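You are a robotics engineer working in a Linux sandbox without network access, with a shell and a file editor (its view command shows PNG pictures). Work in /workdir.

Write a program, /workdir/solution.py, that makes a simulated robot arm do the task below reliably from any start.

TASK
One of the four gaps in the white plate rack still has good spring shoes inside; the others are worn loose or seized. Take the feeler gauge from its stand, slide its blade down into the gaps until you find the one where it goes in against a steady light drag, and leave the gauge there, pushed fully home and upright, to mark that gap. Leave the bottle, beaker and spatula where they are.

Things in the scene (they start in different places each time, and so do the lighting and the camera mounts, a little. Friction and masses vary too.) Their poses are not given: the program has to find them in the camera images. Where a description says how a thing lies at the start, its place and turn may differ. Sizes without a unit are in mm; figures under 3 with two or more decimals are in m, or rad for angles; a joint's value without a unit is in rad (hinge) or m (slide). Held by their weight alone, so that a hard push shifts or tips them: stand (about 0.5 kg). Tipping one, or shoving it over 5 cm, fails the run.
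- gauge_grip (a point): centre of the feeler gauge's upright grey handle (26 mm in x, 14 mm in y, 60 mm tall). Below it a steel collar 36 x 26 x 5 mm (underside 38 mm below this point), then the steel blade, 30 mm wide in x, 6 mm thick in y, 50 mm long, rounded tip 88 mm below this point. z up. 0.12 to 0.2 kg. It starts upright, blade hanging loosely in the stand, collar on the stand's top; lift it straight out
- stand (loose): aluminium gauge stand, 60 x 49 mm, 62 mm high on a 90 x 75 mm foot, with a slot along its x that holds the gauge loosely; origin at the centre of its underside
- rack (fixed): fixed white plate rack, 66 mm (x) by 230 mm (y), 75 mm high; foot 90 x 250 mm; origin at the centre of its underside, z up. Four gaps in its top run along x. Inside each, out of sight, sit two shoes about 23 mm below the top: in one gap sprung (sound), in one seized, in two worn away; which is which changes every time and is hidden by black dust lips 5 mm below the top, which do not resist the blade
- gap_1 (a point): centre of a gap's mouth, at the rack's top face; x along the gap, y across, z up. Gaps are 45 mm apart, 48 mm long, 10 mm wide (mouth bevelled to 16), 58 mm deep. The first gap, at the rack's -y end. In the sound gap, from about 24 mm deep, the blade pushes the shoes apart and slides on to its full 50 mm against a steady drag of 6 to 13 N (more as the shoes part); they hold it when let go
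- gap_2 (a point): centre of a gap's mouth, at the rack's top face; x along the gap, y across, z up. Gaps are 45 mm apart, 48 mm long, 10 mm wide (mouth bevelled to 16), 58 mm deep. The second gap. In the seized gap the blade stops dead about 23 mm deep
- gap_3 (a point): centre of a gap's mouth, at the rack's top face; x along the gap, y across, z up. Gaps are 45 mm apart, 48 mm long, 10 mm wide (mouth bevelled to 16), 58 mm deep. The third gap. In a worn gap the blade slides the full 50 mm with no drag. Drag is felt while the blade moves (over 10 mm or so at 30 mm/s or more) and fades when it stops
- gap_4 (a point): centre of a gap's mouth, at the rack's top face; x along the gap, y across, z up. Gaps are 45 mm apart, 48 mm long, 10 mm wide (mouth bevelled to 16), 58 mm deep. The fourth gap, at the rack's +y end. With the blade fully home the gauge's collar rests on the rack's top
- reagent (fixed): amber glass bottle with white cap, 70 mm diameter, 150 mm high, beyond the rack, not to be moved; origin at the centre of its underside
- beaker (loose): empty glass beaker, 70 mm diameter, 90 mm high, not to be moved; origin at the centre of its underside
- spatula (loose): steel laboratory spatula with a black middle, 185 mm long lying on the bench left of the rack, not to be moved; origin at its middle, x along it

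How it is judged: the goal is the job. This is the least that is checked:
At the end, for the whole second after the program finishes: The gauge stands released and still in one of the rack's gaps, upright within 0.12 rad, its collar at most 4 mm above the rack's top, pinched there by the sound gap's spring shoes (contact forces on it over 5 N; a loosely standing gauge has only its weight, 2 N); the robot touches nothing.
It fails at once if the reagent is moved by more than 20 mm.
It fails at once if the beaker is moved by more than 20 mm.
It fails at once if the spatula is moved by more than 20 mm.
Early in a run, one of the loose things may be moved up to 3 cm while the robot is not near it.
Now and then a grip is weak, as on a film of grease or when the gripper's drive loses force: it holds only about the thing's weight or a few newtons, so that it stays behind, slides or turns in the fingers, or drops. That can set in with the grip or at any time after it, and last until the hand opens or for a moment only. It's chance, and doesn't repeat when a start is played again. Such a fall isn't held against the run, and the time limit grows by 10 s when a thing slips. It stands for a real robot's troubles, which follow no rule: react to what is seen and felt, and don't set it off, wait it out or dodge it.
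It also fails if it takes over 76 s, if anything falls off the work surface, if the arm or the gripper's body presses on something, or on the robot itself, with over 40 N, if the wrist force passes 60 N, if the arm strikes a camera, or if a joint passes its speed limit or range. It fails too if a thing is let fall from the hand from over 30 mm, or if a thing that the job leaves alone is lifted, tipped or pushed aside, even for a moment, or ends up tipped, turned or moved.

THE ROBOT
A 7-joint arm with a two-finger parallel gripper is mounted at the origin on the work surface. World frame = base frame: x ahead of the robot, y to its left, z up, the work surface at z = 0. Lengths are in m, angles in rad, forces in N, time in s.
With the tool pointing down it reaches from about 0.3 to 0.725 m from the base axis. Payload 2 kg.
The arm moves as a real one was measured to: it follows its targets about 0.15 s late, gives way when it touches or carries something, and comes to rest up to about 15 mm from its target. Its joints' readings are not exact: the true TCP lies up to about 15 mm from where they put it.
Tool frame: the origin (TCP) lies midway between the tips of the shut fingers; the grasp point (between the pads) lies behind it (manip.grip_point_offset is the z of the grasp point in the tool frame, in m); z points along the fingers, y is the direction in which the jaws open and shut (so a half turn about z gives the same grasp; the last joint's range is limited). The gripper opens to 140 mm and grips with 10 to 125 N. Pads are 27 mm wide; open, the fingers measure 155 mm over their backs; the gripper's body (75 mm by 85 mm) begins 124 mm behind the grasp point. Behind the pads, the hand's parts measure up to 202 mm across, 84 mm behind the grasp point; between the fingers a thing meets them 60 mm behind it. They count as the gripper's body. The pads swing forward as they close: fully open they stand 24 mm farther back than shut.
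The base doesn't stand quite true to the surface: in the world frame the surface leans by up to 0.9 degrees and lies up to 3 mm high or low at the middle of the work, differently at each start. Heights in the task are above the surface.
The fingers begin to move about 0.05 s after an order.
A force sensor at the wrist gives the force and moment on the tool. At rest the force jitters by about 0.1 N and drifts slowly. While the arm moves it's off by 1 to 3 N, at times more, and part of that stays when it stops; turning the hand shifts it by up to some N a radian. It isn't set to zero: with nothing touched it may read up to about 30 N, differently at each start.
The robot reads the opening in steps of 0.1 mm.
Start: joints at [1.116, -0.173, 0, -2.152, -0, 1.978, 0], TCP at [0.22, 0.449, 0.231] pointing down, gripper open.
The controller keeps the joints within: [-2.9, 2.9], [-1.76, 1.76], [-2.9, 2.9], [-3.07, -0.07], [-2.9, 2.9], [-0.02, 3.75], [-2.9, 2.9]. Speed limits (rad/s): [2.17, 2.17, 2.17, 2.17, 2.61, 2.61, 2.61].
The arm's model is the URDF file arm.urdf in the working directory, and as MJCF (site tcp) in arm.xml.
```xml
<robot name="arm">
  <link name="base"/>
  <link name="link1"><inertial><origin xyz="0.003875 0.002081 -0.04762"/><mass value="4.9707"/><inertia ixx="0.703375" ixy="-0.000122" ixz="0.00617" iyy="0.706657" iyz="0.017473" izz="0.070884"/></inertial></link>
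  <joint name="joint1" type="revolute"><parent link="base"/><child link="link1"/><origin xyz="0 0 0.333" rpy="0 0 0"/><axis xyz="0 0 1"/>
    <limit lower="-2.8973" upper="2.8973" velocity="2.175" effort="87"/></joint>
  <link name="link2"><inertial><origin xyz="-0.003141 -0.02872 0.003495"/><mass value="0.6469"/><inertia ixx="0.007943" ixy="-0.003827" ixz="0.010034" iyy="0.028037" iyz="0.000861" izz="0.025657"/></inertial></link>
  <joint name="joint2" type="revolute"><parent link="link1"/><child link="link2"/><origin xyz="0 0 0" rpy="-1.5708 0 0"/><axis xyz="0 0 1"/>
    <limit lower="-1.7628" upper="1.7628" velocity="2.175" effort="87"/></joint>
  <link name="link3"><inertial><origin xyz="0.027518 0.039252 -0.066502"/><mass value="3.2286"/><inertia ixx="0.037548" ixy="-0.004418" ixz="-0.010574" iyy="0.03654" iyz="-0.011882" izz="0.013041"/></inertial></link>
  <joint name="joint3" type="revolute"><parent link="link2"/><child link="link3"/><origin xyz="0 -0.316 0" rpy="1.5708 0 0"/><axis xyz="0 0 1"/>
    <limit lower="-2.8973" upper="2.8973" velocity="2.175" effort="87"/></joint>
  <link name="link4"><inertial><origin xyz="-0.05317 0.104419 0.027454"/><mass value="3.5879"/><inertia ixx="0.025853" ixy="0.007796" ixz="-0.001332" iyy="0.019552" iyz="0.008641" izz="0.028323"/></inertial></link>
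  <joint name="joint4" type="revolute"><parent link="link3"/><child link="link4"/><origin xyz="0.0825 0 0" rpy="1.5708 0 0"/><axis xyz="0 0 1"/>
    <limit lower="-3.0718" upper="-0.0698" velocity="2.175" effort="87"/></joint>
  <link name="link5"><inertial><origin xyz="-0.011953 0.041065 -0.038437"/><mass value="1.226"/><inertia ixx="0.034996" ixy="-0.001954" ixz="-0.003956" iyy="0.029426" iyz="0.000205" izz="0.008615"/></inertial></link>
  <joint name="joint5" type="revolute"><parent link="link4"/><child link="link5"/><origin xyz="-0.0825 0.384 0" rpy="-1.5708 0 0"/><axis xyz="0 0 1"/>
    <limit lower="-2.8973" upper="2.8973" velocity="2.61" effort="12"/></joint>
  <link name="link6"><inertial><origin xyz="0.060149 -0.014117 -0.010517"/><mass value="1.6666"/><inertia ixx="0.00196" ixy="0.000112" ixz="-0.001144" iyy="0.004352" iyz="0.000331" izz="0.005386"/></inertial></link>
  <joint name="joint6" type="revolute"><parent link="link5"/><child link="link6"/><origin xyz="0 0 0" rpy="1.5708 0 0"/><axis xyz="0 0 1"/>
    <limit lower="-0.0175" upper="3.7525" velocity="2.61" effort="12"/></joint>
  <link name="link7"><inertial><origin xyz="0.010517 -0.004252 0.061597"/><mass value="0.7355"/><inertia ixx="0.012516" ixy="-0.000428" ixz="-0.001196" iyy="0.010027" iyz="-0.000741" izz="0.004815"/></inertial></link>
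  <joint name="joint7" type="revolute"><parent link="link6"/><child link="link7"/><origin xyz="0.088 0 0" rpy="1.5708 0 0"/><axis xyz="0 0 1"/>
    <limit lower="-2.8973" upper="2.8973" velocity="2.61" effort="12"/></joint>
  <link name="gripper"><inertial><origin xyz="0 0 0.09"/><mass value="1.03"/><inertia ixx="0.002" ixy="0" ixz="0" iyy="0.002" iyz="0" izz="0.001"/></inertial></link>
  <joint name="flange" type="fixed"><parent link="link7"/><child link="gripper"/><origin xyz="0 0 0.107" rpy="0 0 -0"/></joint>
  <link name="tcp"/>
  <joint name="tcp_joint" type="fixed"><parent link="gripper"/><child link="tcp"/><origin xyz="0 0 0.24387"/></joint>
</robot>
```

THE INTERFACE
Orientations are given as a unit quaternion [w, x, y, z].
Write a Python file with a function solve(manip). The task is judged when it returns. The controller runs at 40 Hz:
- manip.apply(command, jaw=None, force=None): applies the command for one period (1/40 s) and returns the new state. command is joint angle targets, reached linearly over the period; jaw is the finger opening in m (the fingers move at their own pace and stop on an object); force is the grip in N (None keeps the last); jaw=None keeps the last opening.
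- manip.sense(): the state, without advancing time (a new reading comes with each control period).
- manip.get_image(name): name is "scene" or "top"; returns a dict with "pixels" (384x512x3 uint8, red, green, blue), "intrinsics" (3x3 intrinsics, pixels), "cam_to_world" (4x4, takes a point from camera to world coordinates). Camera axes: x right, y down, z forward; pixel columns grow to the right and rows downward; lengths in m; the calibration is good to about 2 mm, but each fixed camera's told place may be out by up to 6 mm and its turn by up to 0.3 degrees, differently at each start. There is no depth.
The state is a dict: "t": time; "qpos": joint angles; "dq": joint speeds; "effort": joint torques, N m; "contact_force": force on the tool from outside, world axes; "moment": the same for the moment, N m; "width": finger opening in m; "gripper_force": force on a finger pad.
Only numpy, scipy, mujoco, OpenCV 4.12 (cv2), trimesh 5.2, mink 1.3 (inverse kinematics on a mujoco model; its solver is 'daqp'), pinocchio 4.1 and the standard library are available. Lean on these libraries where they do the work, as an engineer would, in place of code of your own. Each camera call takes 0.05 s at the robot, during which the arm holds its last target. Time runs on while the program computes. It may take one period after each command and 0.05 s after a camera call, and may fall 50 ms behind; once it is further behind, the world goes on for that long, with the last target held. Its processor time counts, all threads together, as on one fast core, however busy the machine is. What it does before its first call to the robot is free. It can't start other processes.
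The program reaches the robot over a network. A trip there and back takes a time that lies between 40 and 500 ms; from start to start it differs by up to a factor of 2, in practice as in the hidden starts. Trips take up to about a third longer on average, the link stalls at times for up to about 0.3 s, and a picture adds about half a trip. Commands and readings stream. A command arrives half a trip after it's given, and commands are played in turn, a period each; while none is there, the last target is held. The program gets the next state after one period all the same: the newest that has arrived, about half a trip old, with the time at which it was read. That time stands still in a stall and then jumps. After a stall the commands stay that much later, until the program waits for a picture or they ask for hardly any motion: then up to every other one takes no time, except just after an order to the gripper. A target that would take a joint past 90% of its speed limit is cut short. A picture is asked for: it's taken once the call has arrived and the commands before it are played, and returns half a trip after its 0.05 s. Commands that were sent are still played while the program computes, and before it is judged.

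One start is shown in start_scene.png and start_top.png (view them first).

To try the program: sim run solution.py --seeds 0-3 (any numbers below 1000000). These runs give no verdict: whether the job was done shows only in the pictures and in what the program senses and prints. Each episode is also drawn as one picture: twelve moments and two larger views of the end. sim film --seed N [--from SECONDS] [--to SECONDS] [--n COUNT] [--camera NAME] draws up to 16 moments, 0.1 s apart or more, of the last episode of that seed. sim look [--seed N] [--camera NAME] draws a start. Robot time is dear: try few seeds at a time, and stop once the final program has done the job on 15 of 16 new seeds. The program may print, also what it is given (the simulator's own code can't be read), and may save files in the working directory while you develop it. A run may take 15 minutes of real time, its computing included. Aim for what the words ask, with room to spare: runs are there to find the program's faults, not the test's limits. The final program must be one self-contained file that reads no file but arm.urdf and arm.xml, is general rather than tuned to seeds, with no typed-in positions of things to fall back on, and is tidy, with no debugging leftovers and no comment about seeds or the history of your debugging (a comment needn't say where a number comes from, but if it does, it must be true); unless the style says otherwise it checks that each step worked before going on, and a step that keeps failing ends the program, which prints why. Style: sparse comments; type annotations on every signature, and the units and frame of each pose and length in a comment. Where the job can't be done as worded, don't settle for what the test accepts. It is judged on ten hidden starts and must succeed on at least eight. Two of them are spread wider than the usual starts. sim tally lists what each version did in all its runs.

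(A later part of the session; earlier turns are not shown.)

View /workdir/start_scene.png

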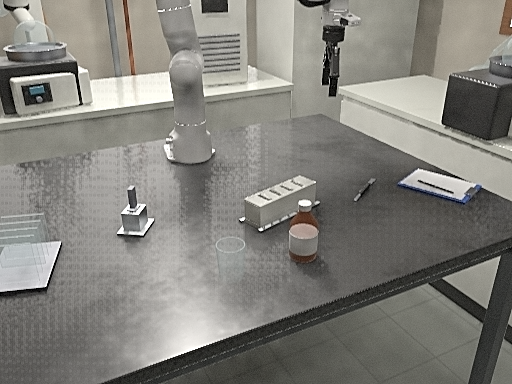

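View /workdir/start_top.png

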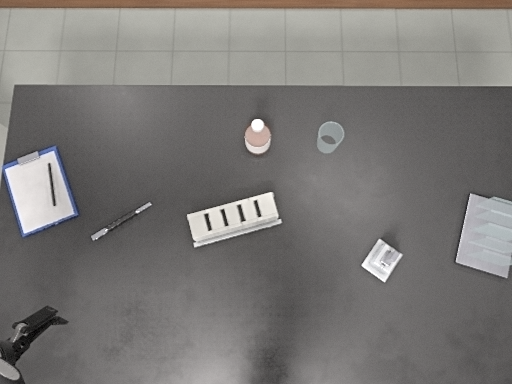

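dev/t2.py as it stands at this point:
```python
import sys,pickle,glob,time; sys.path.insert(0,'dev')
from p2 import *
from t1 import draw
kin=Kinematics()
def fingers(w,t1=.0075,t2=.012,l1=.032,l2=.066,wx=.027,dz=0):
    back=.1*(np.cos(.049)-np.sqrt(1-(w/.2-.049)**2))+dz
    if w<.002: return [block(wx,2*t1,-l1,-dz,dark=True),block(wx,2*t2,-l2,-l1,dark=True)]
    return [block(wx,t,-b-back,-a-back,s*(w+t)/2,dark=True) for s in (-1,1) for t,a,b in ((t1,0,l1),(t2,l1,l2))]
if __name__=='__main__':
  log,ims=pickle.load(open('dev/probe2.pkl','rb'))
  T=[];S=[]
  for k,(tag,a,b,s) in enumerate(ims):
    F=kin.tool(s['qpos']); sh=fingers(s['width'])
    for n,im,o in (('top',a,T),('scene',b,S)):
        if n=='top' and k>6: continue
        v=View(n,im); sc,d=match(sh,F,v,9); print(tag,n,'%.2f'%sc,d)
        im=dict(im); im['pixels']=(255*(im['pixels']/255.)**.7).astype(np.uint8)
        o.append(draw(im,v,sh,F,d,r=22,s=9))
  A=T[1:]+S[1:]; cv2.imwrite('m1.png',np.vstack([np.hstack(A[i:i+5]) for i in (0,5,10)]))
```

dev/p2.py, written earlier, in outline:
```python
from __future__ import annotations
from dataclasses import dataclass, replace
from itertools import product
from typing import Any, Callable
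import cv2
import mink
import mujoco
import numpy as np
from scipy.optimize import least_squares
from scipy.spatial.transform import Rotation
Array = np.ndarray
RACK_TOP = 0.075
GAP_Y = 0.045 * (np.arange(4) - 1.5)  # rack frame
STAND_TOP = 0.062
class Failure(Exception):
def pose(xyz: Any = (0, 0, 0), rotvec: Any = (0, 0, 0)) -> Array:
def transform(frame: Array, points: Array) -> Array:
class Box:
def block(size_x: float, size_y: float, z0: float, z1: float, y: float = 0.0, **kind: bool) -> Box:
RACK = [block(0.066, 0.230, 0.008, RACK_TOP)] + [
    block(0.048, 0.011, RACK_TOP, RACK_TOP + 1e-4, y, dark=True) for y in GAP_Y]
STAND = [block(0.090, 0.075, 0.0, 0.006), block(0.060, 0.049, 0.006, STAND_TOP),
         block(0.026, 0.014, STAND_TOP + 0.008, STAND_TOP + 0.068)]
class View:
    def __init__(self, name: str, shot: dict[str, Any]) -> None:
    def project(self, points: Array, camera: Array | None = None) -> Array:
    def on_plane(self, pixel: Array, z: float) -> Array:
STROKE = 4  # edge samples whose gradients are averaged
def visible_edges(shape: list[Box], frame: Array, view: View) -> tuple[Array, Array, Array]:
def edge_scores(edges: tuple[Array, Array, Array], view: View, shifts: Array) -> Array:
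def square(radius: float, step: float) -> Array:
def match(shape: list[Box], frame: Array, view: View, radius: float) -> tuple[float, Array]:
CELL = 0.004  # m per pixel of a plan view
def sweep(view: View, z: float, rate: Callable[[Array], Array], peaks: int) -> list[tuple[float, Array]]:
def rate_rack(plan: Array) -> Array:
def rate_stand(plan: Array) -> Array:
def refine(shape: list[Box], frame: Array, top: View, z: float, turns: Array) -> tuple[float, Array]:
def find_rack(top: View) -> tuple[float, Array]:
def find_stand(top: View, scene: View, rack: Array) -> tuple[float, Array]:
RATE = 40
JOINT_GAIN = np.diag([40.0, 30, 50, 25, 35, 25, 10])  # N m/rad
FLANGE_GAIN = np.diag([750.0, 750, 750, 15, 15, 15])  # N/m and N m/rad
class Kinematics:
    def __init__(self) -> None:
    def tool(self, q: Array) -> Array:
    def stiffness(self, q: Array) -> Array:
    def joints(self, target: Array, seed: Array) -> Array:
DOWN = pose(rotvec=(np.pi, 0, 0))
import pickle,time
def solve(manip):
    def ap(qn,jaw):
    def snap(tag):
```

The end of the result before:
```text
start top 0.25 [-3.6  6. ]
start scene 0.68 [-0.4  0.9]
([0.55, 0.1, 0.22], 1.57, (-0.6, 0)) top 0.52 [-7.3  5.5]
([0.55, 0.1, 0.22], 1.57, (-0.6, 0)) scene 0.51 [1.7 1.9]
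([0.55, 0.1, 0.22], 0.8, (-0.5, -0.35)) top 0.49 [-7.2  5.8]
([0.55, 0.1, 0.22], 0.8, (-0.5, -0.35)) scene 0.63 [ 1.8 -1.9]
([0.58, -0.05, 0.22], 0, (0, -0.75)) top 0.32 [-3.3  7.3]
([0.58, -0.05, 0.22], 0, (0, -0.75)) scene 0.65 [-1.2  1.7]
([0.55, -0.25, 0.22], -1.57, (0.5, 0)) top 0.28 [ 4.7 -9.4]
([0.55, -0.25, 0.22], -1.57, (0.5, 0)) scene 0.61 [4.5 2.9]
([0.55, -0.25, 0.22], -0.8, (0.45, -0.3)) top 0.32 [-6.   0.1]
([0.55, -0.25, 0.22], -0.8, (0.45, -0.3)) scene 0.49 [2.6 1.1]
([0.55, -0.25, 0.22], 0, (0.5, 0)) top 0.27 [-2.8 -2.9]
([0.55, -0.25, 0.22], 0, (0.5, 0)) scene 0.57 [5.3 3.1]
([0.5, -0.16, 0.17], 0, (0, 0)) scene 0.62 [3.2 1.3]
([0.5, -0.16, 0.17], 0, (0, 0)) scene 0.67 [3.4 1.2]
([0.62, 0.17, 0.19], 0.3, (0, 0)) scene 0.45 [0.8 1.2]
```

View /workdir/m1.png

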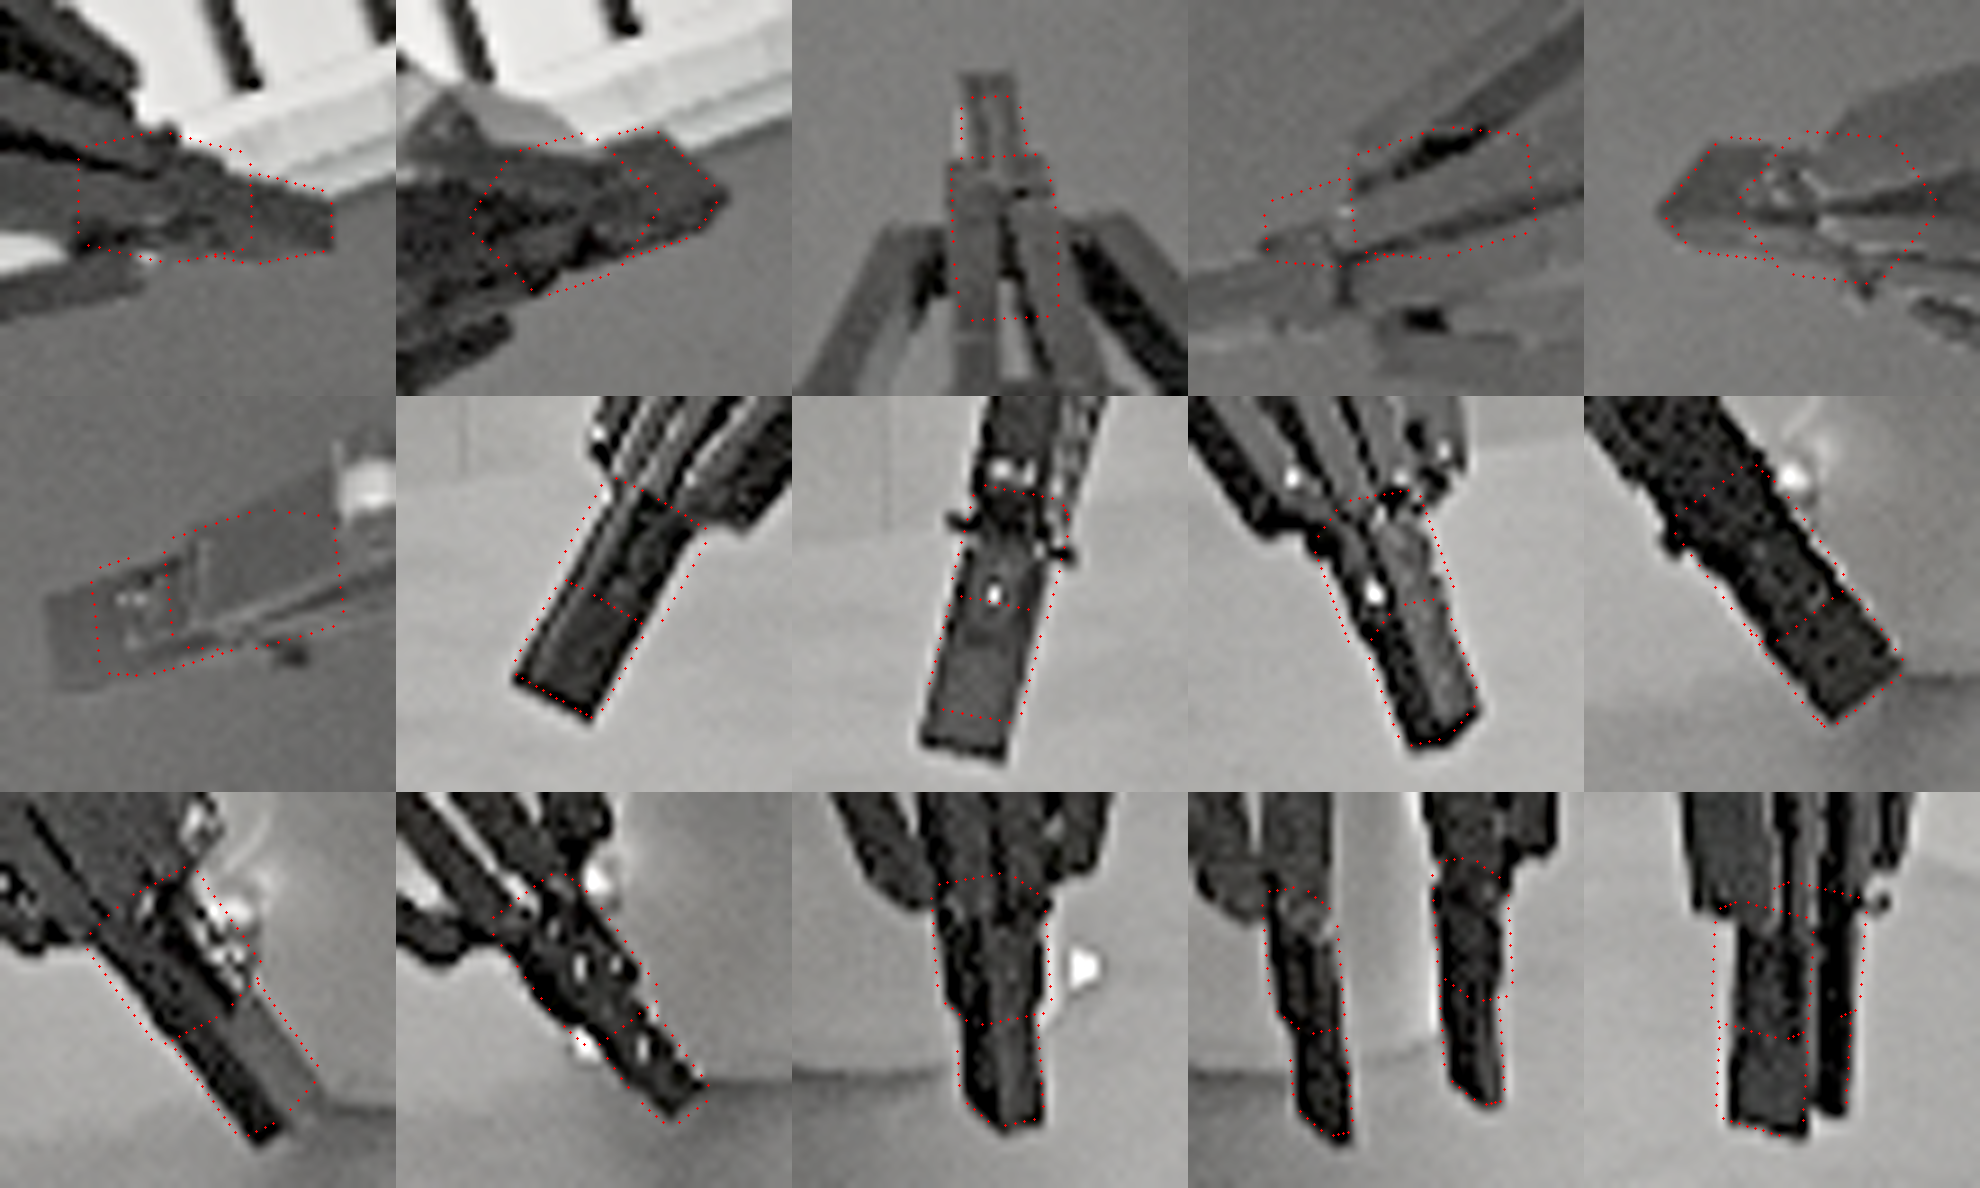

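```bash
cd /workdir; cat > dev/t3.py <<'E'
import sys,pickle,glob,time; sys.path.insert(0,'dev')
from t2 import *
_,i1=pickle.load(open('dev/probe1.pkl','rb'));_,i2=pickle.load(open('dev/probe2.pkl','rb'))
def rect(im,s,shift,side=False):
    v=View('s',im); F=kin.tool(s['qpos']); S=4000
    yy,zz=np.meshgrid((np.arange(640)-320)/S,(np.arange(800)-760)/S)
    P=np.stack([0*yy,yy,zz] if not side else [yy,0*yy,zz],-1); uv=(v.project(transform(F,P))+shift).astype(np.float32)
    o=cv2.remap((255*(im['pixels']/255.)**.6).astype(np.uint8),uv,None,cv2.INTER_CUBIC)
    for k in range(0,800,40): o[k,::4]=(255,0,0) if (k-760)%200 else (0,255,0)
    for k in range(0,640,40): o[::4,k]=(255,0,0) if (k-320)%200 else (0,255,0)
    e=transform(np.linalg.inv(F),v.camera[:3,3]); print(s['width'],e/np.linalg.norm(e))
    return o[...,::-1]
A=[rect(i1[6][2],i1[6][3],(2,-1.5)),rect(i1[3][2],i1[3][3],(4.7,-.6)),rect(i2[8][2],i2[8][3],(3.4,1.2)),rect(i2[7][2],i2[7][3],(3.2,1.3)),rect(i1[4][2],i1[4][3],(4.7,-.6),1),rect(i2[2][2],i2[2][3],(1.3,2),1)]
cv2.imwrite('m1.png',np.vstack([np.hstack(A[:3]),np.hstack(A[3:])]))
E
python dev/t3.py
```

View /workdir/m1.png

```text
0.014017000000000002 [ 0.9  0.2 -0.4]
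0.050042 [ 0.9  0.2 -0.4]
0.039955000000000004 [ 0.9  0.3 -0.4]
0.0 [ 0.9  0.3 -0.4]
0.0 [-0.2  0.9 -0.4]
0.0 [0.2 1.  0.2]
```

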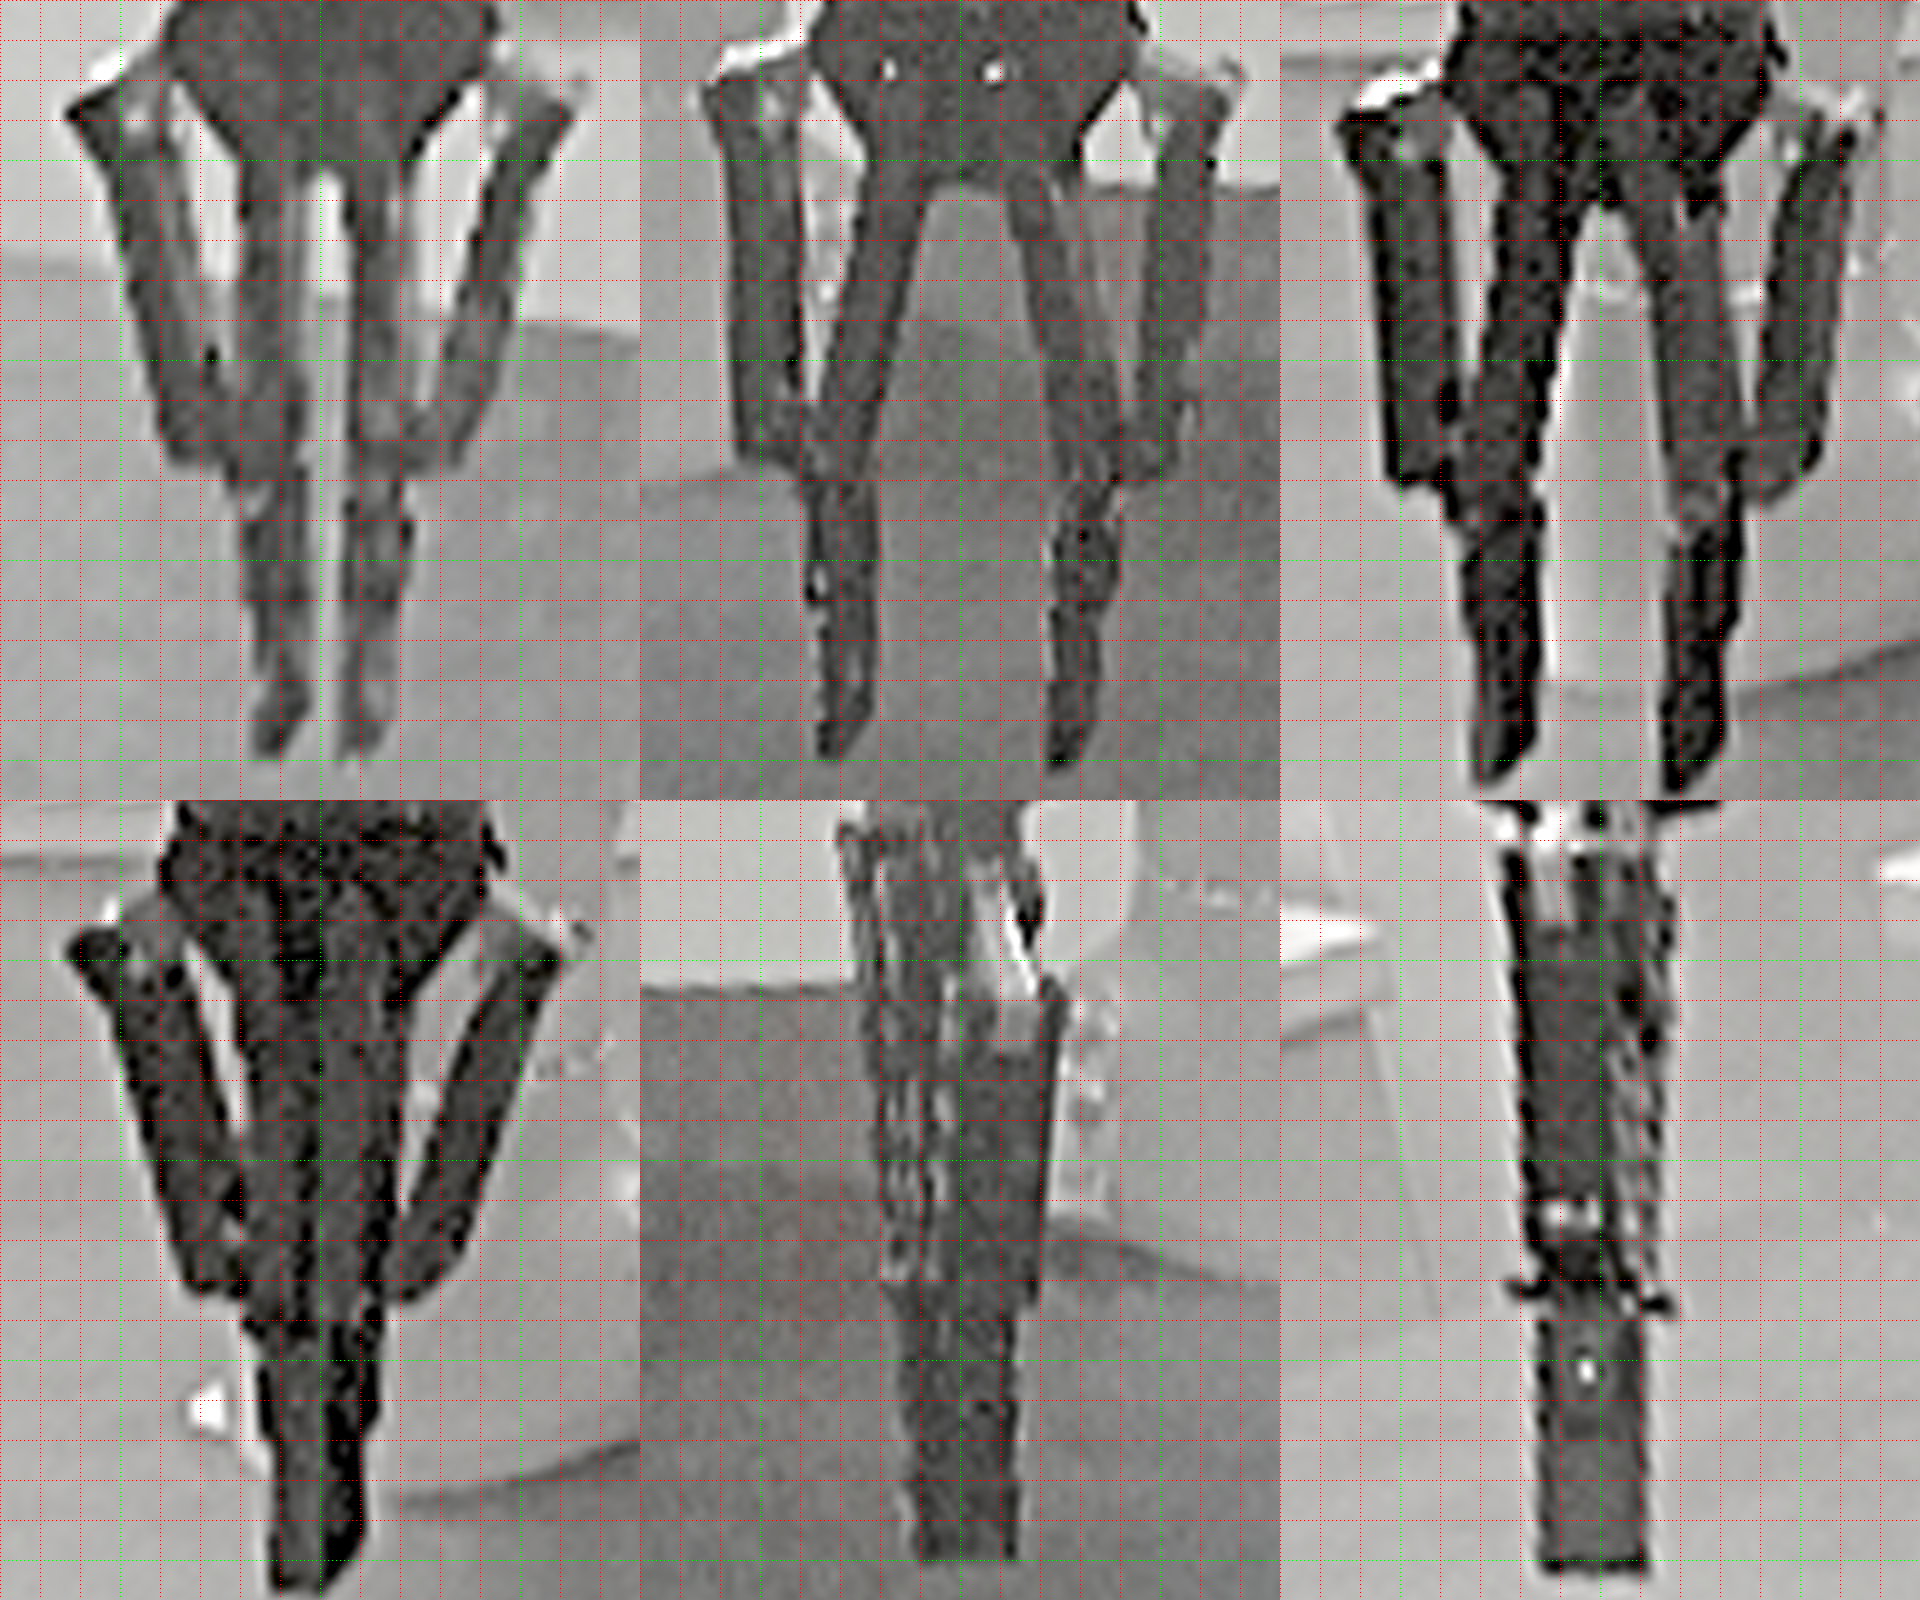

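```bash
cd /workdir; cat > dev/hand.py <<'E'
import sys,pickle,glob,time; sys.path.insert(0,'dev')
from p2 import *
kin=Kinematics()
def prism(outline,width):
    return np.array([(x,y,z) for y,z in outline for x in (-width/2,width/2)])
P0=dict(t1=7,l1=36,t2=12,l2=68,wf=27,sy=30,sz0=75,sz1=88,ws=20,ti=10,wi=36,pz=178,py=12.7,wo=27,ey0=42,ey1=54,oy0=22,oy1=32,oz=82,ext=0)
def hand(w,P=P0):
    g=type('g',(),P); w=w*1000
    sw=np.arcsin(w/200-.049); back=100*(np.cos(.049)-np.cos(sw)); d=np.array([w/2,-back])
    c,s=np.cos(sw+.049),np.sin(sw+.049)
    def swing(pts,piv): return (np.array(pts,float)-piv)@np.array([[c,-s],[s,c]])+piv
    parts=[prism(np.array([(0,0),(g.t1,0),(g.t1,-g.l2),(0,-g.l2)])+d,g.wf),
           prism(np.array([(0,-g.l1),(g.t2,-g.l1),(g.t2,-g.l2-10),(0,-g.l2-10)])+d,g.wf),
           prism(np.array([(5,-g.sz0+g.ext),(g.sy,-g.sz0),(g.sy,-g.sz1),(5,-g.sz1)])+d,g.ws),
           prism(swing([(g.py-5-g.ti/2,-g.pz+104),(g.py-5+g.ti/2,-g.pz+104),(g.py+g.ti/2,-g.pz),(g.py-g.ti/2,-g.pz)],(12.7,-178)),g.wi),
           prism(swing([(g.oy0,-g.oz-3),(g.oy1,-g.oz),(g.ey1,-150),(g.ey0,-153)],(30.6,-184.5)),g.wo)]
    parts=[p*1e-3 for p in parts]
    return parts+[p*[1,-1,1] for p in parts]
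BODY=[prism([(-.075,-.142),(.075,-.142),(.075,-.2),(-.075,-.2)],.04)]
def outline(parts,masks,view):
    Z=8
    px=[view.project(p) for p in parts]; origin=np.floor(np.concatenate(px).min(0))-3
    size=((np.concatenate(px).max(0)+3-origin)*Z).astype(int)
    def paint(polys):
        im=np.zeros(size[::-1],np.uint8)
        for p in polys: cv2.fillConvexPoly(im,cv2.convexHull(np.round((p-origin)*Z*16).astype(np.int32)),1,shift=4)
        return im
    cover=cv2.dilate(paint([view.project(m) for m in masks]),np.ones((Z+1,Z+1)))
    out=[]
    for c in cv2.findContours(paint(px),cv2.RETR_LIST,cv2.CHAIN_APPROX_NONE)[0]:
        c=c[::6,0]; c=c[:len(c)//STROKE*STROKE].reshape(-1,STROKE,2)
        out.append(c[~cover[c[...,1],c[...,0]].any(1)])
    p=np.concatenate(out)/Z+origin; t=p[:,-1]-p[:,0]; L=np.linalg.norm(t,axis=1); k=L>1.8
    return p[k],(t[:,::-1]*[-1,1]/L[:,None].clip(1e-6))[k],np.ones(k.sum(),bool)
def match2(edges,view,radius,start=np.zeros(2)):
    best=start
    for span,step in ((radius,1.0),(0.8,0.4),(0.3,0.1)):
        sh=best+square(span,step); sc=edge_scores(edges,view,sh); best=sh[sc.argmax()]
    return sc.max(),best
def drawe(shot,edges,shift,r=40,s=5,gam=.7):
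    px=edges[0].reshape(-1,2)+shift
    x,y=((px.max(0)+px.min(0))/2).astype(int); im=cv2.copyMakeBorder(shot['pixels'],r,r,r,r,0)[y:y+2*r,x:x+2*r]
    im=cv2.resize((255*(im/255.)**gam).astype(np.uint8),None,fx=s,fy=s,interpolation=cv2.INTER_CUBIC)
    for p in px: cv2.circle(im,tuple(np.round((p-[x-r,y-r]+.5)*s-.5).astype(int)),0,(255,0,0),-1)
    return im[...,::-1]
def obs():
    _,i1=pickle.load(open('dev/probe1.pkl','rb'));_,i2=pickle.load(open('dev/probe2.pkl','rb'))
    O=[]
    for e,I in enumerate((i1,i2)):
      for k,(tag,a,b,s) in enumerate(I):
        if k==0: continue
        O.append((e,'scene',b,View('scene',b),s))
        if e==1 and k<7: O.append((e,'top',a,View('top',a),s))
    return O
def ed(o,P):
    F=kin.tool(o[4]['qpos']); return outline([transform(F,p) for p in hand(o[4]['width'],P)],[transform(F,p) for p in BODY],o[3])
if __name__=='__main__':
    O=obs(); P=dict(P0); S=[match2(ed(o,P),o[3],10)[1] for o in O]
    def tot(P): return np.mean([match2(ed(o,P),o[3],0,s)[0] for o,s in zip(O,S)])
    best=tot(P); print(best)
    for step in (2,2,1,1,.5):
        for k in P:
            for sg in (1,-1):
                for _ in range(3):
                    Q=dict(P); Q[k]+=sg*step; v=tot(Q)
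                    if v>best+3e-4: best,P=v,Q
                    else: break
        S=[match2(ed(o,P),o[3],10)[1] for o in O]; best=tot(P); print(best,P)
    A=[]
    for o in O:
        e=ed(o,P); sc,d=match2(e,o[3],10); print(o[0],o[1],'%.2f'%sc,d); A.append(drawe(o[2],e,d,36,5))
    A=A[1:]; cv2.imwrite('m1.png',np.vstack([np.hstack(A[i:i+5]) for i in (0,5,10,15)])); pickle.dump(P,open('dev/P.pkl','wb'))
E
time python dev/hand.py
```

View /workdir/m1.png

```text
0.6476340138739316
0.6859165599554921 {'t1': 7, 'l1': 42, 't2': 10, 'l2': 64, 'wf': 25, 'sy': 32, 'sz0': 71, 'sz1': 86, 'ws': 22, 'ti': 10, 'wi': 32, 'pz': 178, 'py': 12.7, 'wo': 25, 'ey0': 42, 'ey1': 52, 'oy0': 20, 'oy1': 32, 'oz': 82, 'ext': 0}
0.6924231413918477 {'t1': 7, 'l1': 40, 't2': 10, 'l2': 64, 'wf': 25, 'sy': 30, 'sz0': 73, 'sz1': 84, 'ws': 22, 'ti': 10, 'wi': 32, 'pz': 178, 'py': 12.7, 'wo': 25, 'ey0': 42, 'ey1': 52, 'oy0': 20, 'oy1': 32, 'oz': 82, 'ext': 4}
0.6970377298758794 {'t1': 7, 'l1': 40, 't2': 11, 'l2': 63, 'wf': 24, 'sy': 30, 'sz0': 73, 'sz1': 84, 'ws': 24, 'ti': 10, 'wi': 32, 'pz': 178, 'py': 12.7, 'wo': 25, 'ey0': 42, 'ey1': 52, 'oy0': 20, 'oy1': 32, 'oz': 82, 'ext': 5}
0.697353491956541 {'t1': 7, 'l1': 41, 't2': 11, 'l2': 63, 'wf': 24, 'sy': 30, 'sz0': 73, 'sz1': 84, 'ws': 24, 'ti': 10, 'wi': 32, 'pz': 178, 'py': 12.7, 'wo': 25, 'ey0': 42, 'ey1': 52, 'oy0': 20, 'oy1': 32, 'oz': 82, 'ext': 5}
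0.697353491956541 {'t1': 7, 'l1': 41, 't2': 11, 'l2': 63, 'wf': 24, 'sy': 30, 'sz0': 73, 'sz1': 84, 'ws': 24, 'ti': 10, 'wi': 32, 'pz': 178, 'py': 12.7, 'wo': 25, 'ey0': 42, 'ey1': 52, 'oy0': 20, 'oy1': 32, 'oz': 82, 'ext': 5}
0 scene 0.83 [ 2.6 -3.4]
0 scene 0.64 [ 3.8 -1.7]
0 scene 0.58 [ 3.9 -1.1]
0 scene 0.65 [ 4.3 -1.7]
0 scene 0.67 [ 3.1 -2.4]
0 scene 0.78 [ 1.6 -3.3]
1 scene 0.84 [1.1 2.9]
1 top 0.72 [-7.3  5.5]
1 scene 0.82 [0.5 2.3]
1 top 0.72 [-6.1  5.6]
1 scene 0.83 [-0.5  2.8]
1 top 0.60 [-3.6  4.7]
1 scene 0.80 [4.  2.6]
1 top 0.33 [-7.8 -0.1]
1 scene 0.74 [3.1 2.8]
1 top 0.51 [-6.7  0.1]
1 scene 0.77 [4.4 4. ]
1 top 0.36 [-7.9 -0.9]
1 scene 0.82 [2.9 2.6]
1 scene 0.78 [3.  2.5]
1 scene 0.83 [1.4 1.2]

real	0m10.305s
user	0m10.539s
sys	0m0.157s
```

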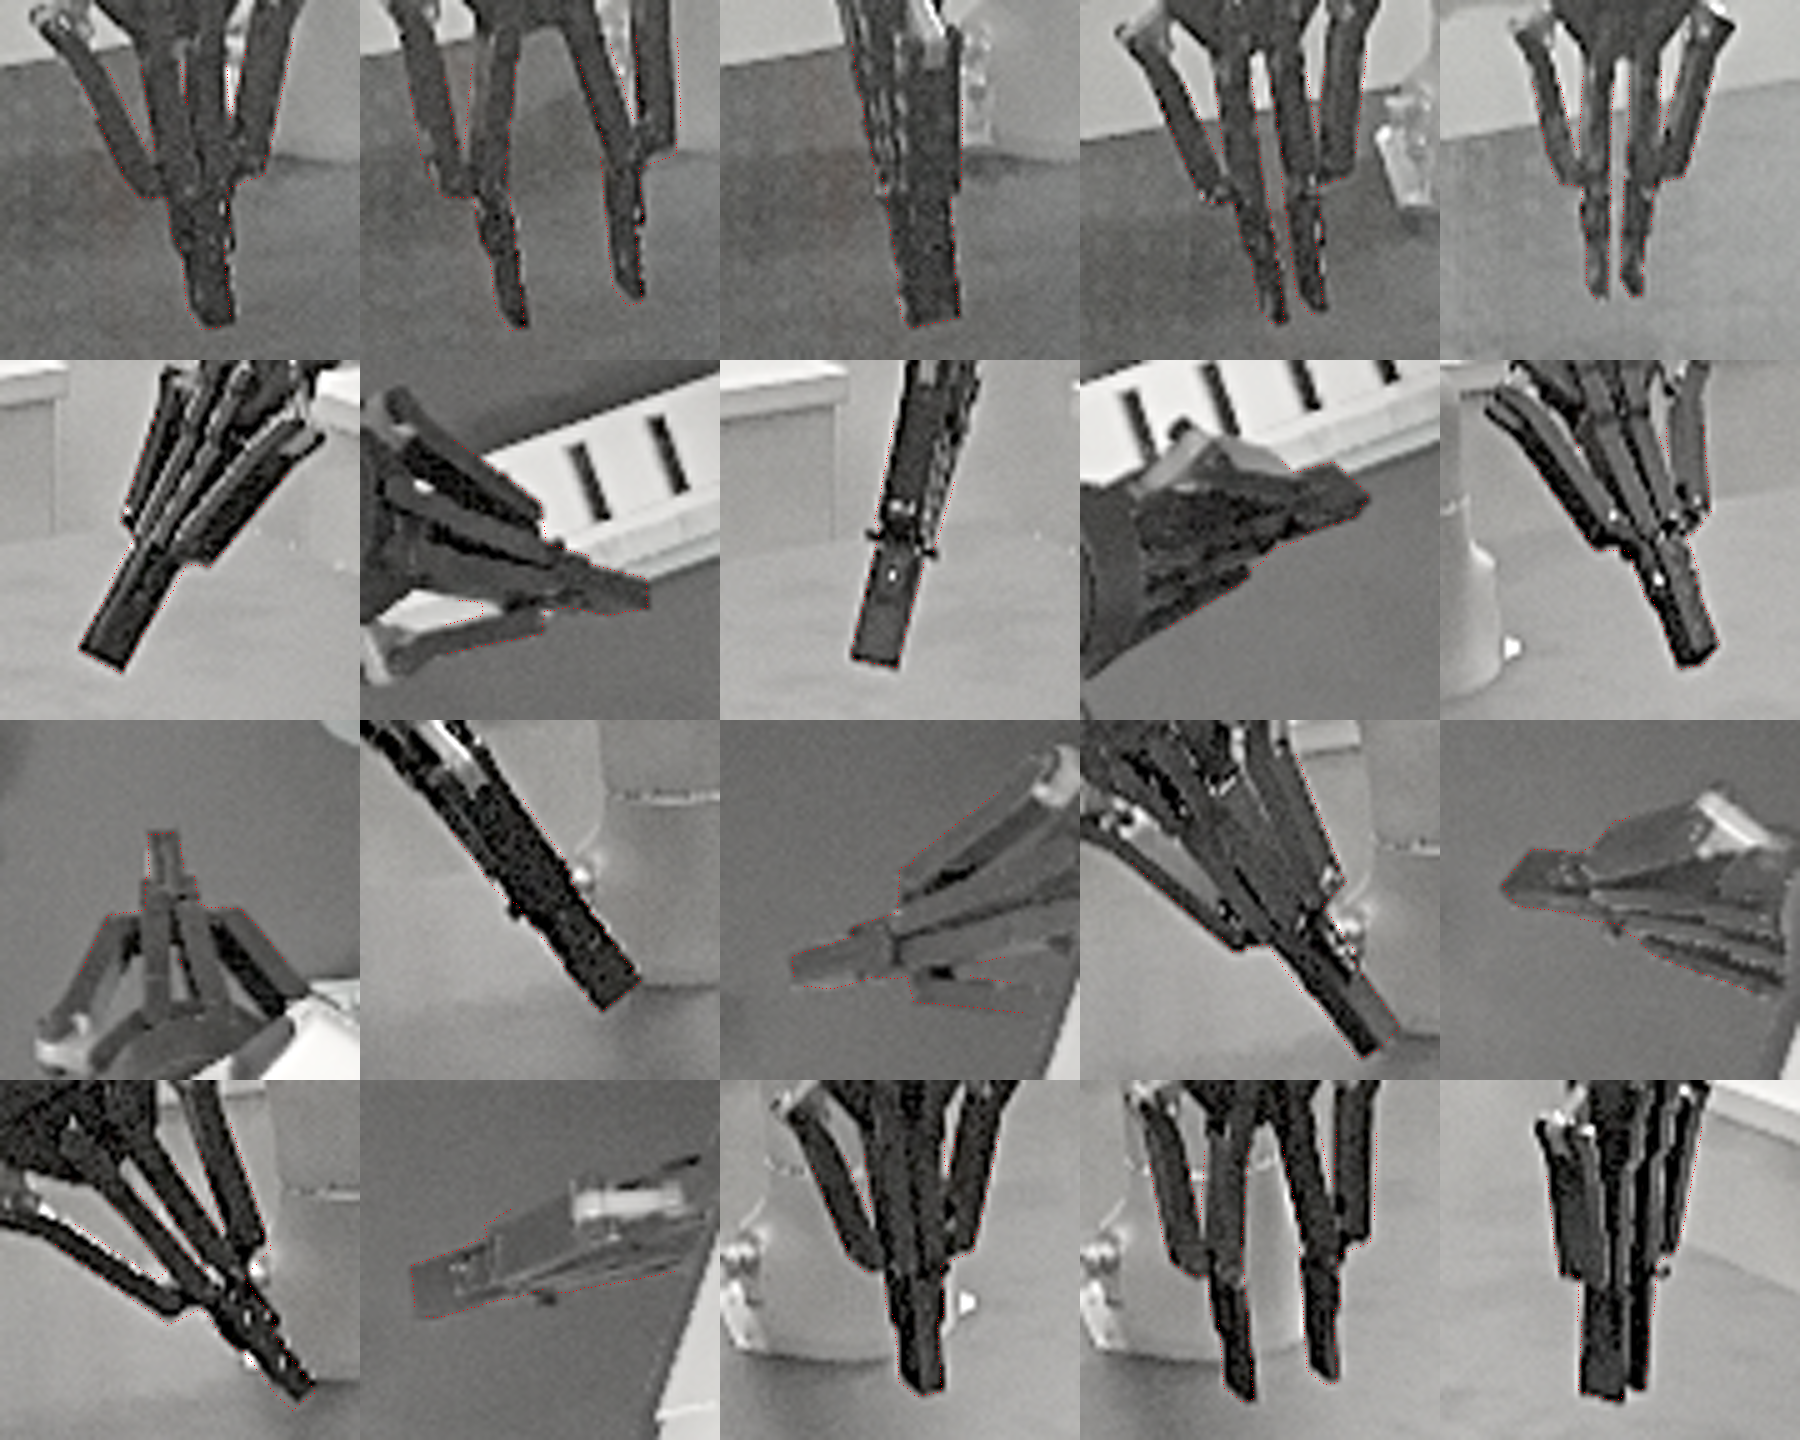

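```bash
cd /workdir; cat > dev/t4.py <<'E'
import sys; sys.path.insert(0,'dev')
from hand import *
np.set_printoptions(precision=2)
P=pickle.load(open('dev/P.pkl','rb')); O=obs(); ref=np.array([0,0,-.07])
M=[]
for o in O:
    sc,d=match2(ed(o,P),o[3],12); M.append((o[0],o[3],o[4]['qpos'],o[3].project(transform(kin.tool(o[4]['qpos']),ref))+d))
def res(x,m):
    k=7 if m[1].name=='top' else 13
    return m[1].project(transform(kin.tool(m[2]+x[:7]),ref),m[1].camera@pose(x[k:k+3],x[k+3:k+6]))-m[3]
for sj in (.005,.01):
  sig=np.r_[[sj]*7,([.0035]*3+[.003]*3)*2]
  def fit(ms): return least_squares(lambda u:np.r_[np.concatenate([res(u*sig,m) for m in ms])/.3,u],np.zeros(19)).x*sig
  for e in (0,1):
    ms=[m for m in M if m[0]==e]; x=fit(ms); print(e,x*1e3); print(np.array([res(x,m) for m in ms]).T)
  x2=fit([ms[i] for i in (0,1,8,9,12)]); print('sub',np.array([res(x2,m) for m in ms]).T)
E
python dev/t4.py
cat > dev/id2.py <<'E'
import sys; sys.path.insert(0,'dev')
from hand import *
np.set_printoptions(precision=2)
for f in ('probe1','probe2'):
  log,_=pickle.load(open(f'dev/{f}.pkl','rb')); S={l[1]['t']:l[1] for l in log}; t=np.array(sorted(S)); S=[S[k] for k in t]
  dq=np.array([s['dq'] for s in S]); tau=[]
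  from scipy.ndimage import gaussian_filter1d as g
  dd=np.gradient(g(dq,1.5,axis=0),axis=0)/np.gradient(g(t,1.5))[:,None]
  for s,a in zip(S,dd):
    d=kin.data; d.qpos[:]=s['qpos']; d.qvel[:]=s['dq']; d.qacc[:]=a; mujoco.mj_inverse(kin.model,d); tau.append(s['effort']-d.qfrc_inverse)
  tau=np.array(tau)
  for j in range(7):
    print(f,j,[ '%.2f(%d)'%(np.median(tau[k,j]),k.sum()) if k.sum()>2 else '-' for k in [(dq[:,j]>a)&(dq[:,j]<b) for a,b in((-2,-.4),(-.4,-.1),(-.1,-.015),(.015,.1),(.1,.4),(.4,2))]])
E
python dev/id2.py
```

```text
0 [ 5.19  9.14  5.22  0.56  3.37  0.69  0.   -0.    0.    0.    0.    0.    0.   -1.39  1.56  2.65 -6.72 -0.52  1.92]
[[-0.19  0.2   0.1  -0.3  -0.02  0.21]
 [ 0.38 -0.02 -0.62 -0.02  0.31  0.08]]
1 [  8.03   2.39   4.85 -10.02  18.39  11.82   0.     2.84  -2.84   0.92   2.2    2.59   0.85   1.19  -2.28  -0.25   0.31   0.81   3.85]
[[-0.13  0.42  0.03 -0.26 -0.01 -0.24  0.12  0.12  0.12 -0.21 -0.28  0.22  0.09 -0.01  0.09]
 [-0.32  0.13  0.21  0.17 -0.29 -0.62  0.48 -0.26  0.22 -0.   -0.93  0.54  0.05  0.15  0.41]]
sub [[ 0.09  0.09  0.46 -0.7   1.57 -1.83 -0.32  0.64  0.14 -0.04 -0.71  0.74 -0.2  -0.3   0.16]
 [-0.15 -0.17  0.3  -0.42 -0.2  -1.52  0.17  0.24 -0.02  0.11 -1.24  1.05  0.11  0.21  0.96]]
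0 [ 5.35 14.15  5.87  4.11  6.11 -0.73 -0.    0.   -0.   -0.    0.   -0.   -0.   -0.33  3.32  1.9  -6.27 -0.18  0.53]
[[-0.11  0.23  0.13 -0.27 -0.1   0.14]
 [ 0.28  0.06 -0.54  0.06  0.24  0.01]]
1 [ 12.21   1.49   0.95 -11.96  19.23  13.73  -0.     2.85  -2.69   1.05   2.03   2.29  -0.3    1.43  -2.17   0.46   0.33   0.79   3.5 ]
[[-0.11  0.39  0.01 -0.29 -0.19 -0.09  0.2   0.05  0.07 -0.17 -0.2   0.15  0.11  0.01  0.12]
 [-0.33  0.06  0.26  0.21 -0.3  -0.48  0.51 -0.34  0.22  0.03 -0.9   0.47  0.02  0.12  0.39]]
sub [[ 0.06  0.09  0.36 -0.69  0.89 -1.13 -0.17  0.46  0.06 -0.04 -0.57  0.56 -0.09 -0.19  0.17]
 [-0.08 -0.06  0.3  -0.25 -0.34 -1.28  0.27  0.02  0.01 -0.   -1.14  0.82  0.03  0.13  0.88]]
probe1 0 ['-0.49(73)', '-0.68(58)', '-0.77(44)', '0.64(25)', '0.53(11)', '0.30(35)']
probe1 1 ['-3.10(5)', '-2.47(103)', '-2.52(51)', '-0.16(28)', '-0.39(13)', '-0.39(31)']
probe1 2 ['-', '-', '-0.89(53)', '0.43(55)', '-', '-']
probe1 3 ['0.23(21)', '-0.03(58)', '-0.09(82)', '1.84(24)', '1.94(15)', '1.95(29)']
probe1 4 ['-', '-', '-', '-', '-', '-']
probe1 5 ['-', '-1.00(23)', '-1.01(18)', '0.84(88)', '0.87(49)', '-']
probe1 6 ['-0.46(70)', '-0.50(22)', '-0.58(38)', '0.50(43)', '0.48(20)', '0.47(81)']
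probe2 0 ['-0.40(96)', '-0.70(61)', '-0.69(69)', '1.37(42)', '0.75(41)', '0.40(48)']
probe2 1 ['-2.69(52)', '-2.18(99)', '-2.57(39)', '-0.16(71)', '-0.13(121)', '-0.08(80)']
probe2 2 ['-', '-', '-0.74(43)', '0.41(39)', '-', '-']
probe2 3 ['0.06(105)', '0.05(64)', '0.06(32)', '1.95(62)', '1.94(107)', '1.84(114)']
probe2 4 ['-0.74(47)', '-0.78(143)', '-0.74(58)', '0.92(14)', '0.96(40)', '0.61(46)']
probe2 5 ['-1.02(72)', '-0.96(126)', '-0.97(57)', '0.85(32)', '0.86(71)', '0.85(109)']
probe2 6 ['-0.50(133)', '-0.49(50)', '-0.50(35)', '0.51(20)', '0.51(89)', '0.44(109)']
```

```bash
cd /workdir; cat > dev/dyn.py <<'E'
import sys; sys.path.insert(0,'dev')
from hand import *
np.set_printoptions(precision=1)
class Sim:
    def __init__(s,q,Fc,bias,dscale=1,lp=0.0,kscale=1):
        s.m=mujoco.MjModel.from_xml_path('arm.xml'); s.m.opt.timestep=.0025; s.m.opt.gravity[:]=0; s.m.dof_frictionloss[:]=Fc
        s.m.dof_solimp[:,:2]=[.999,.9999]; s.m.dof_solref[:,0]=.005
        s.d=mujoco.MjData(s.m); s.d.qpos[:]=q; s.bias=bias; s.last=q.copy(); s.f=q.copy(); s.ds=dscale; s.lp=lp; s.J=np.zeros((6,7)); s.ks=kscale
    def step(s,c):
        for i in range(10):
            qd=s.last+(c-s.last)*(i+1)/10; s.f+=(qd-s.f)*(.0025/(s.lp+.0025))
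            mujoco.mj_step1(s.m,s.d); mujoco.mj_jacBody(s.m,s.d,s.J[:3],s.J[3:],kin.flange); J=s.J
            K=JOINT_GAIN+J.T@FLANGE_GAIN@J; D=np.diag([4,6,5,5,3,2,1.])+J.T@np.diag([37,37,37,2,2,2.])@J
            s.d.qfrc_applied[:]=s.ks*K@(s.f-s.d.qpos)-s.ds*D@s.d.qvel-s.bias+s.d.qfrc_bias; mujoco.mj_step2(s.m,s.d)
        s.last=c.copy(); return s.d.qpos.copy()
if __name__=='__main__':
  log,_=pickle.load(open('dev/probe2.pkl','rb'))
  C=np.array([l[0] for l in log]); Q=np.array([l[1]['qpos'] for l in log]); T=np.array([l[1]['t'] for l in log]); R=np.array([l[2] for l in log])
  n=len(log)-5*52
  Fc=np.array([.68,1.15,.6,.97,.82,.92,.5]); b=np.array([0,-1.3,-.1,.95,0,0,0])
  for ds in (.6,1,1.5):
   for lp in (0,.03,.06):
    s=Sim(Q[n-1],Fc,b,ds,lp); s.last=C[n-1].copy(); s.f=C[n-1].copy(); X=np.array([s.step(c) for c in C[n:]])
    print(ds,lp,[ (kin.tool(X[k*52+51])[:3,3]-kin.tool(R[n+k*52+51])[:3,3])*1e3 for k in range(5)])
    if ds==1 and lp==0: X0=X
  for i in range(0,110,2): print(i,round(T[n+i]-T[n],3),*[round(kin.tool(a)[2,3]*1e3,1) for a in (R[n+i],C[n+i],X0[i],Q[n+i])])
E
python dev/dyn.py
```

```text
0.6 0 [array([ 1.3,  1.8, -2.4]), array([-2.1,  0.8,  1.9]), array([ 1.3, -0. , -0.8]), array([-0. ,  0.5, -0.1]), array([ 1. , -0.4, -0.4])]
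0.6 0.03 [array([ 1.2,  1.8, -2.7]), array([-2.1,  0.8,  2. ]), array([ 1.3, -0.1, -0.8]), array([ 0. ,  0.4, -0.1]), array([ 1. , -0.4, -0.4])]
0.6 0.06 [array([ 0.9,  1.7, -3.1]), array([-1.8,  0.9,  2.5]), array([ 1.1, -0. , -0.7]), array([-0. ,  0.6, -0.1]), array([ 1. , -0.4, -0.4])]
1 0 [array([ 0.6,  1.5, -3.6]), array([-1.3,  0.9,  3.1]), array([ 0. ,  0.8, -0.2]), array([-0.4,  1.4, -0. ]), array([ 1. , -0.4, -0.3])]
1 0.03 [array([ 0.6,  1.5, -3.7]), array([-1.3,  0.9,  3.1]), array([ 0. ,  0.9, -0.2]), array([-0.5,  1.5, -0. ]), array([ 0.9, -0.3, -0.3])]
1 0.06 [array([ 0.6,  1.5, -3. ]), array([-1.2,  0.9,  2.6]), array([-0.1,  0.9, -0.1]), array([-0.5,  1.6, -0. ]), array([ 0.8,  0. , -0.3])]
1.5 0 [array([ 0.4,  1.5, -1.9]), array([-1. ,  1. ,  1.5]), array([-0.5,  1.2,  0. ]), array([-0.5,  1.4,  0. ]), array([ 0.6,  0.4, -0.2])]
1.5 0.03 [array([ 0.4,  1.5, -1.7]), array([-0.9,  1.1,  1.3]), array([-0.5,  1.2,  0. ]), array([-0.5,  1.4,  0. ]), array([ 0.6,  0.4, -0.2])]
1.5 0.06 [array([ 0.3,  1.4, -1.3]), array([-0.8,  1.1,  0.9]), array([-0.5,  1.2,  0. ]), array([-0.5,  1.4,  0. ]), array([ 0.6,  0.6, -0.2])]
0 0.0 190.0 192.6 189.1 189.5
2 0.042 189.4 191.2 189.2 189.5
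4 0.092 187.4 187.4 189.1 189.5
6 0.15 183.9 183.8 188.5 189.5
8 0.217 178.9 178.9 186.7 189.5
10 0.25 173.0 173.0 183.2 189.5
12 0.308 166.8 166.8 178.1 189.5
14 0.367 161.0 160.9 171.5 189.1
16 0.408 156.1 156.0 164.4 188.2
18 0.45 152.6 152.5 157.4 186.4
20 0.5 150.6 150.6 151.7 182.7
22 0.542 150.0 150.0 147.7 178.4
24 0.608 150.0 150.0 145.8 169.5
26 0.667 150.0 150.0 145.6 161.2
28 0.717 150.0 150.0 145.8 154.6
30 0.767 150.0 150.0 146.0 149.4
32 0.817 150.0 150.0 146.2 146.3
34 0.842 150.0 150.0 146.3 145.5
36 0.892 150.0 150.0 146.4 145.2
38 0.967 150.0 150.0 146.4 145.6
40 1.017 150.0 150.0 146.4 145.7
42 1.05 150.0 150.0 146.4 145.7
44 1.108 150.0 150.0 146.4 145.7
46 1.167 150.0 150.0 146.4 145.7
48 1.2 150.0 150.0 146.4 145.7
50 1.25 150.0 150.0 146.4 145.7
52 1.317 150.0 150.0 146.4 145.7
54 1.367 150.6 151.6 146.4 145.7
56 1.408 152.6 156.3 146.8 145.7
58 1.467 156.1 161.0 148.2 145.7
60 1.508 161.0 165.9 151.2 145.7
62 1.558 166.8 171.8 155.8 145.7
64 1.608 173.0 178.0 161.8 145.7
66 1.667 178.9 183.9 168.8 146.6
68 1.708 183.9 188.8 176.1 148.3
70 1.742 187.4 192.3 182.8 150.5
72 1.792 189.4 194.3 188.4 155.0
74 1.858 190.0 194.9 192.1 163.3
76 1.9 190.0 194.9 193.8 169.2
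78 1.95 190.0 194.9 193.9 176.3
80 2.0 190.0 194.9 193.7 182.4
82 2.058 190.0 194.9 193.5 187.6
84 2.108 190.0 194.9 193.3 190.5
86 2.158 190.0 194.9 193.2 192.0
88 2.2 190.0 194.9 193.1 192.2
90 2.258 190.0 194.9 193.1 192.0
92 2.3 190.0 194.9 193.1 192.0
94 2.358 190.0 194.9 193.1 191.9
96 2.408 190.0 194.9 193.1 191.9
98 2.442 190.0 194.9 193.1 191.9
100 2.508 190.0 194.9 193.1 191.9
102 2.567 190.0 194.9 193.1 191.9
104 2.6 190.0 194.9 193.1 192.0
106 2.65 190.0 194.6 193.1 191.9
108 2.7 190.0 193.4 192.9 191.9
```

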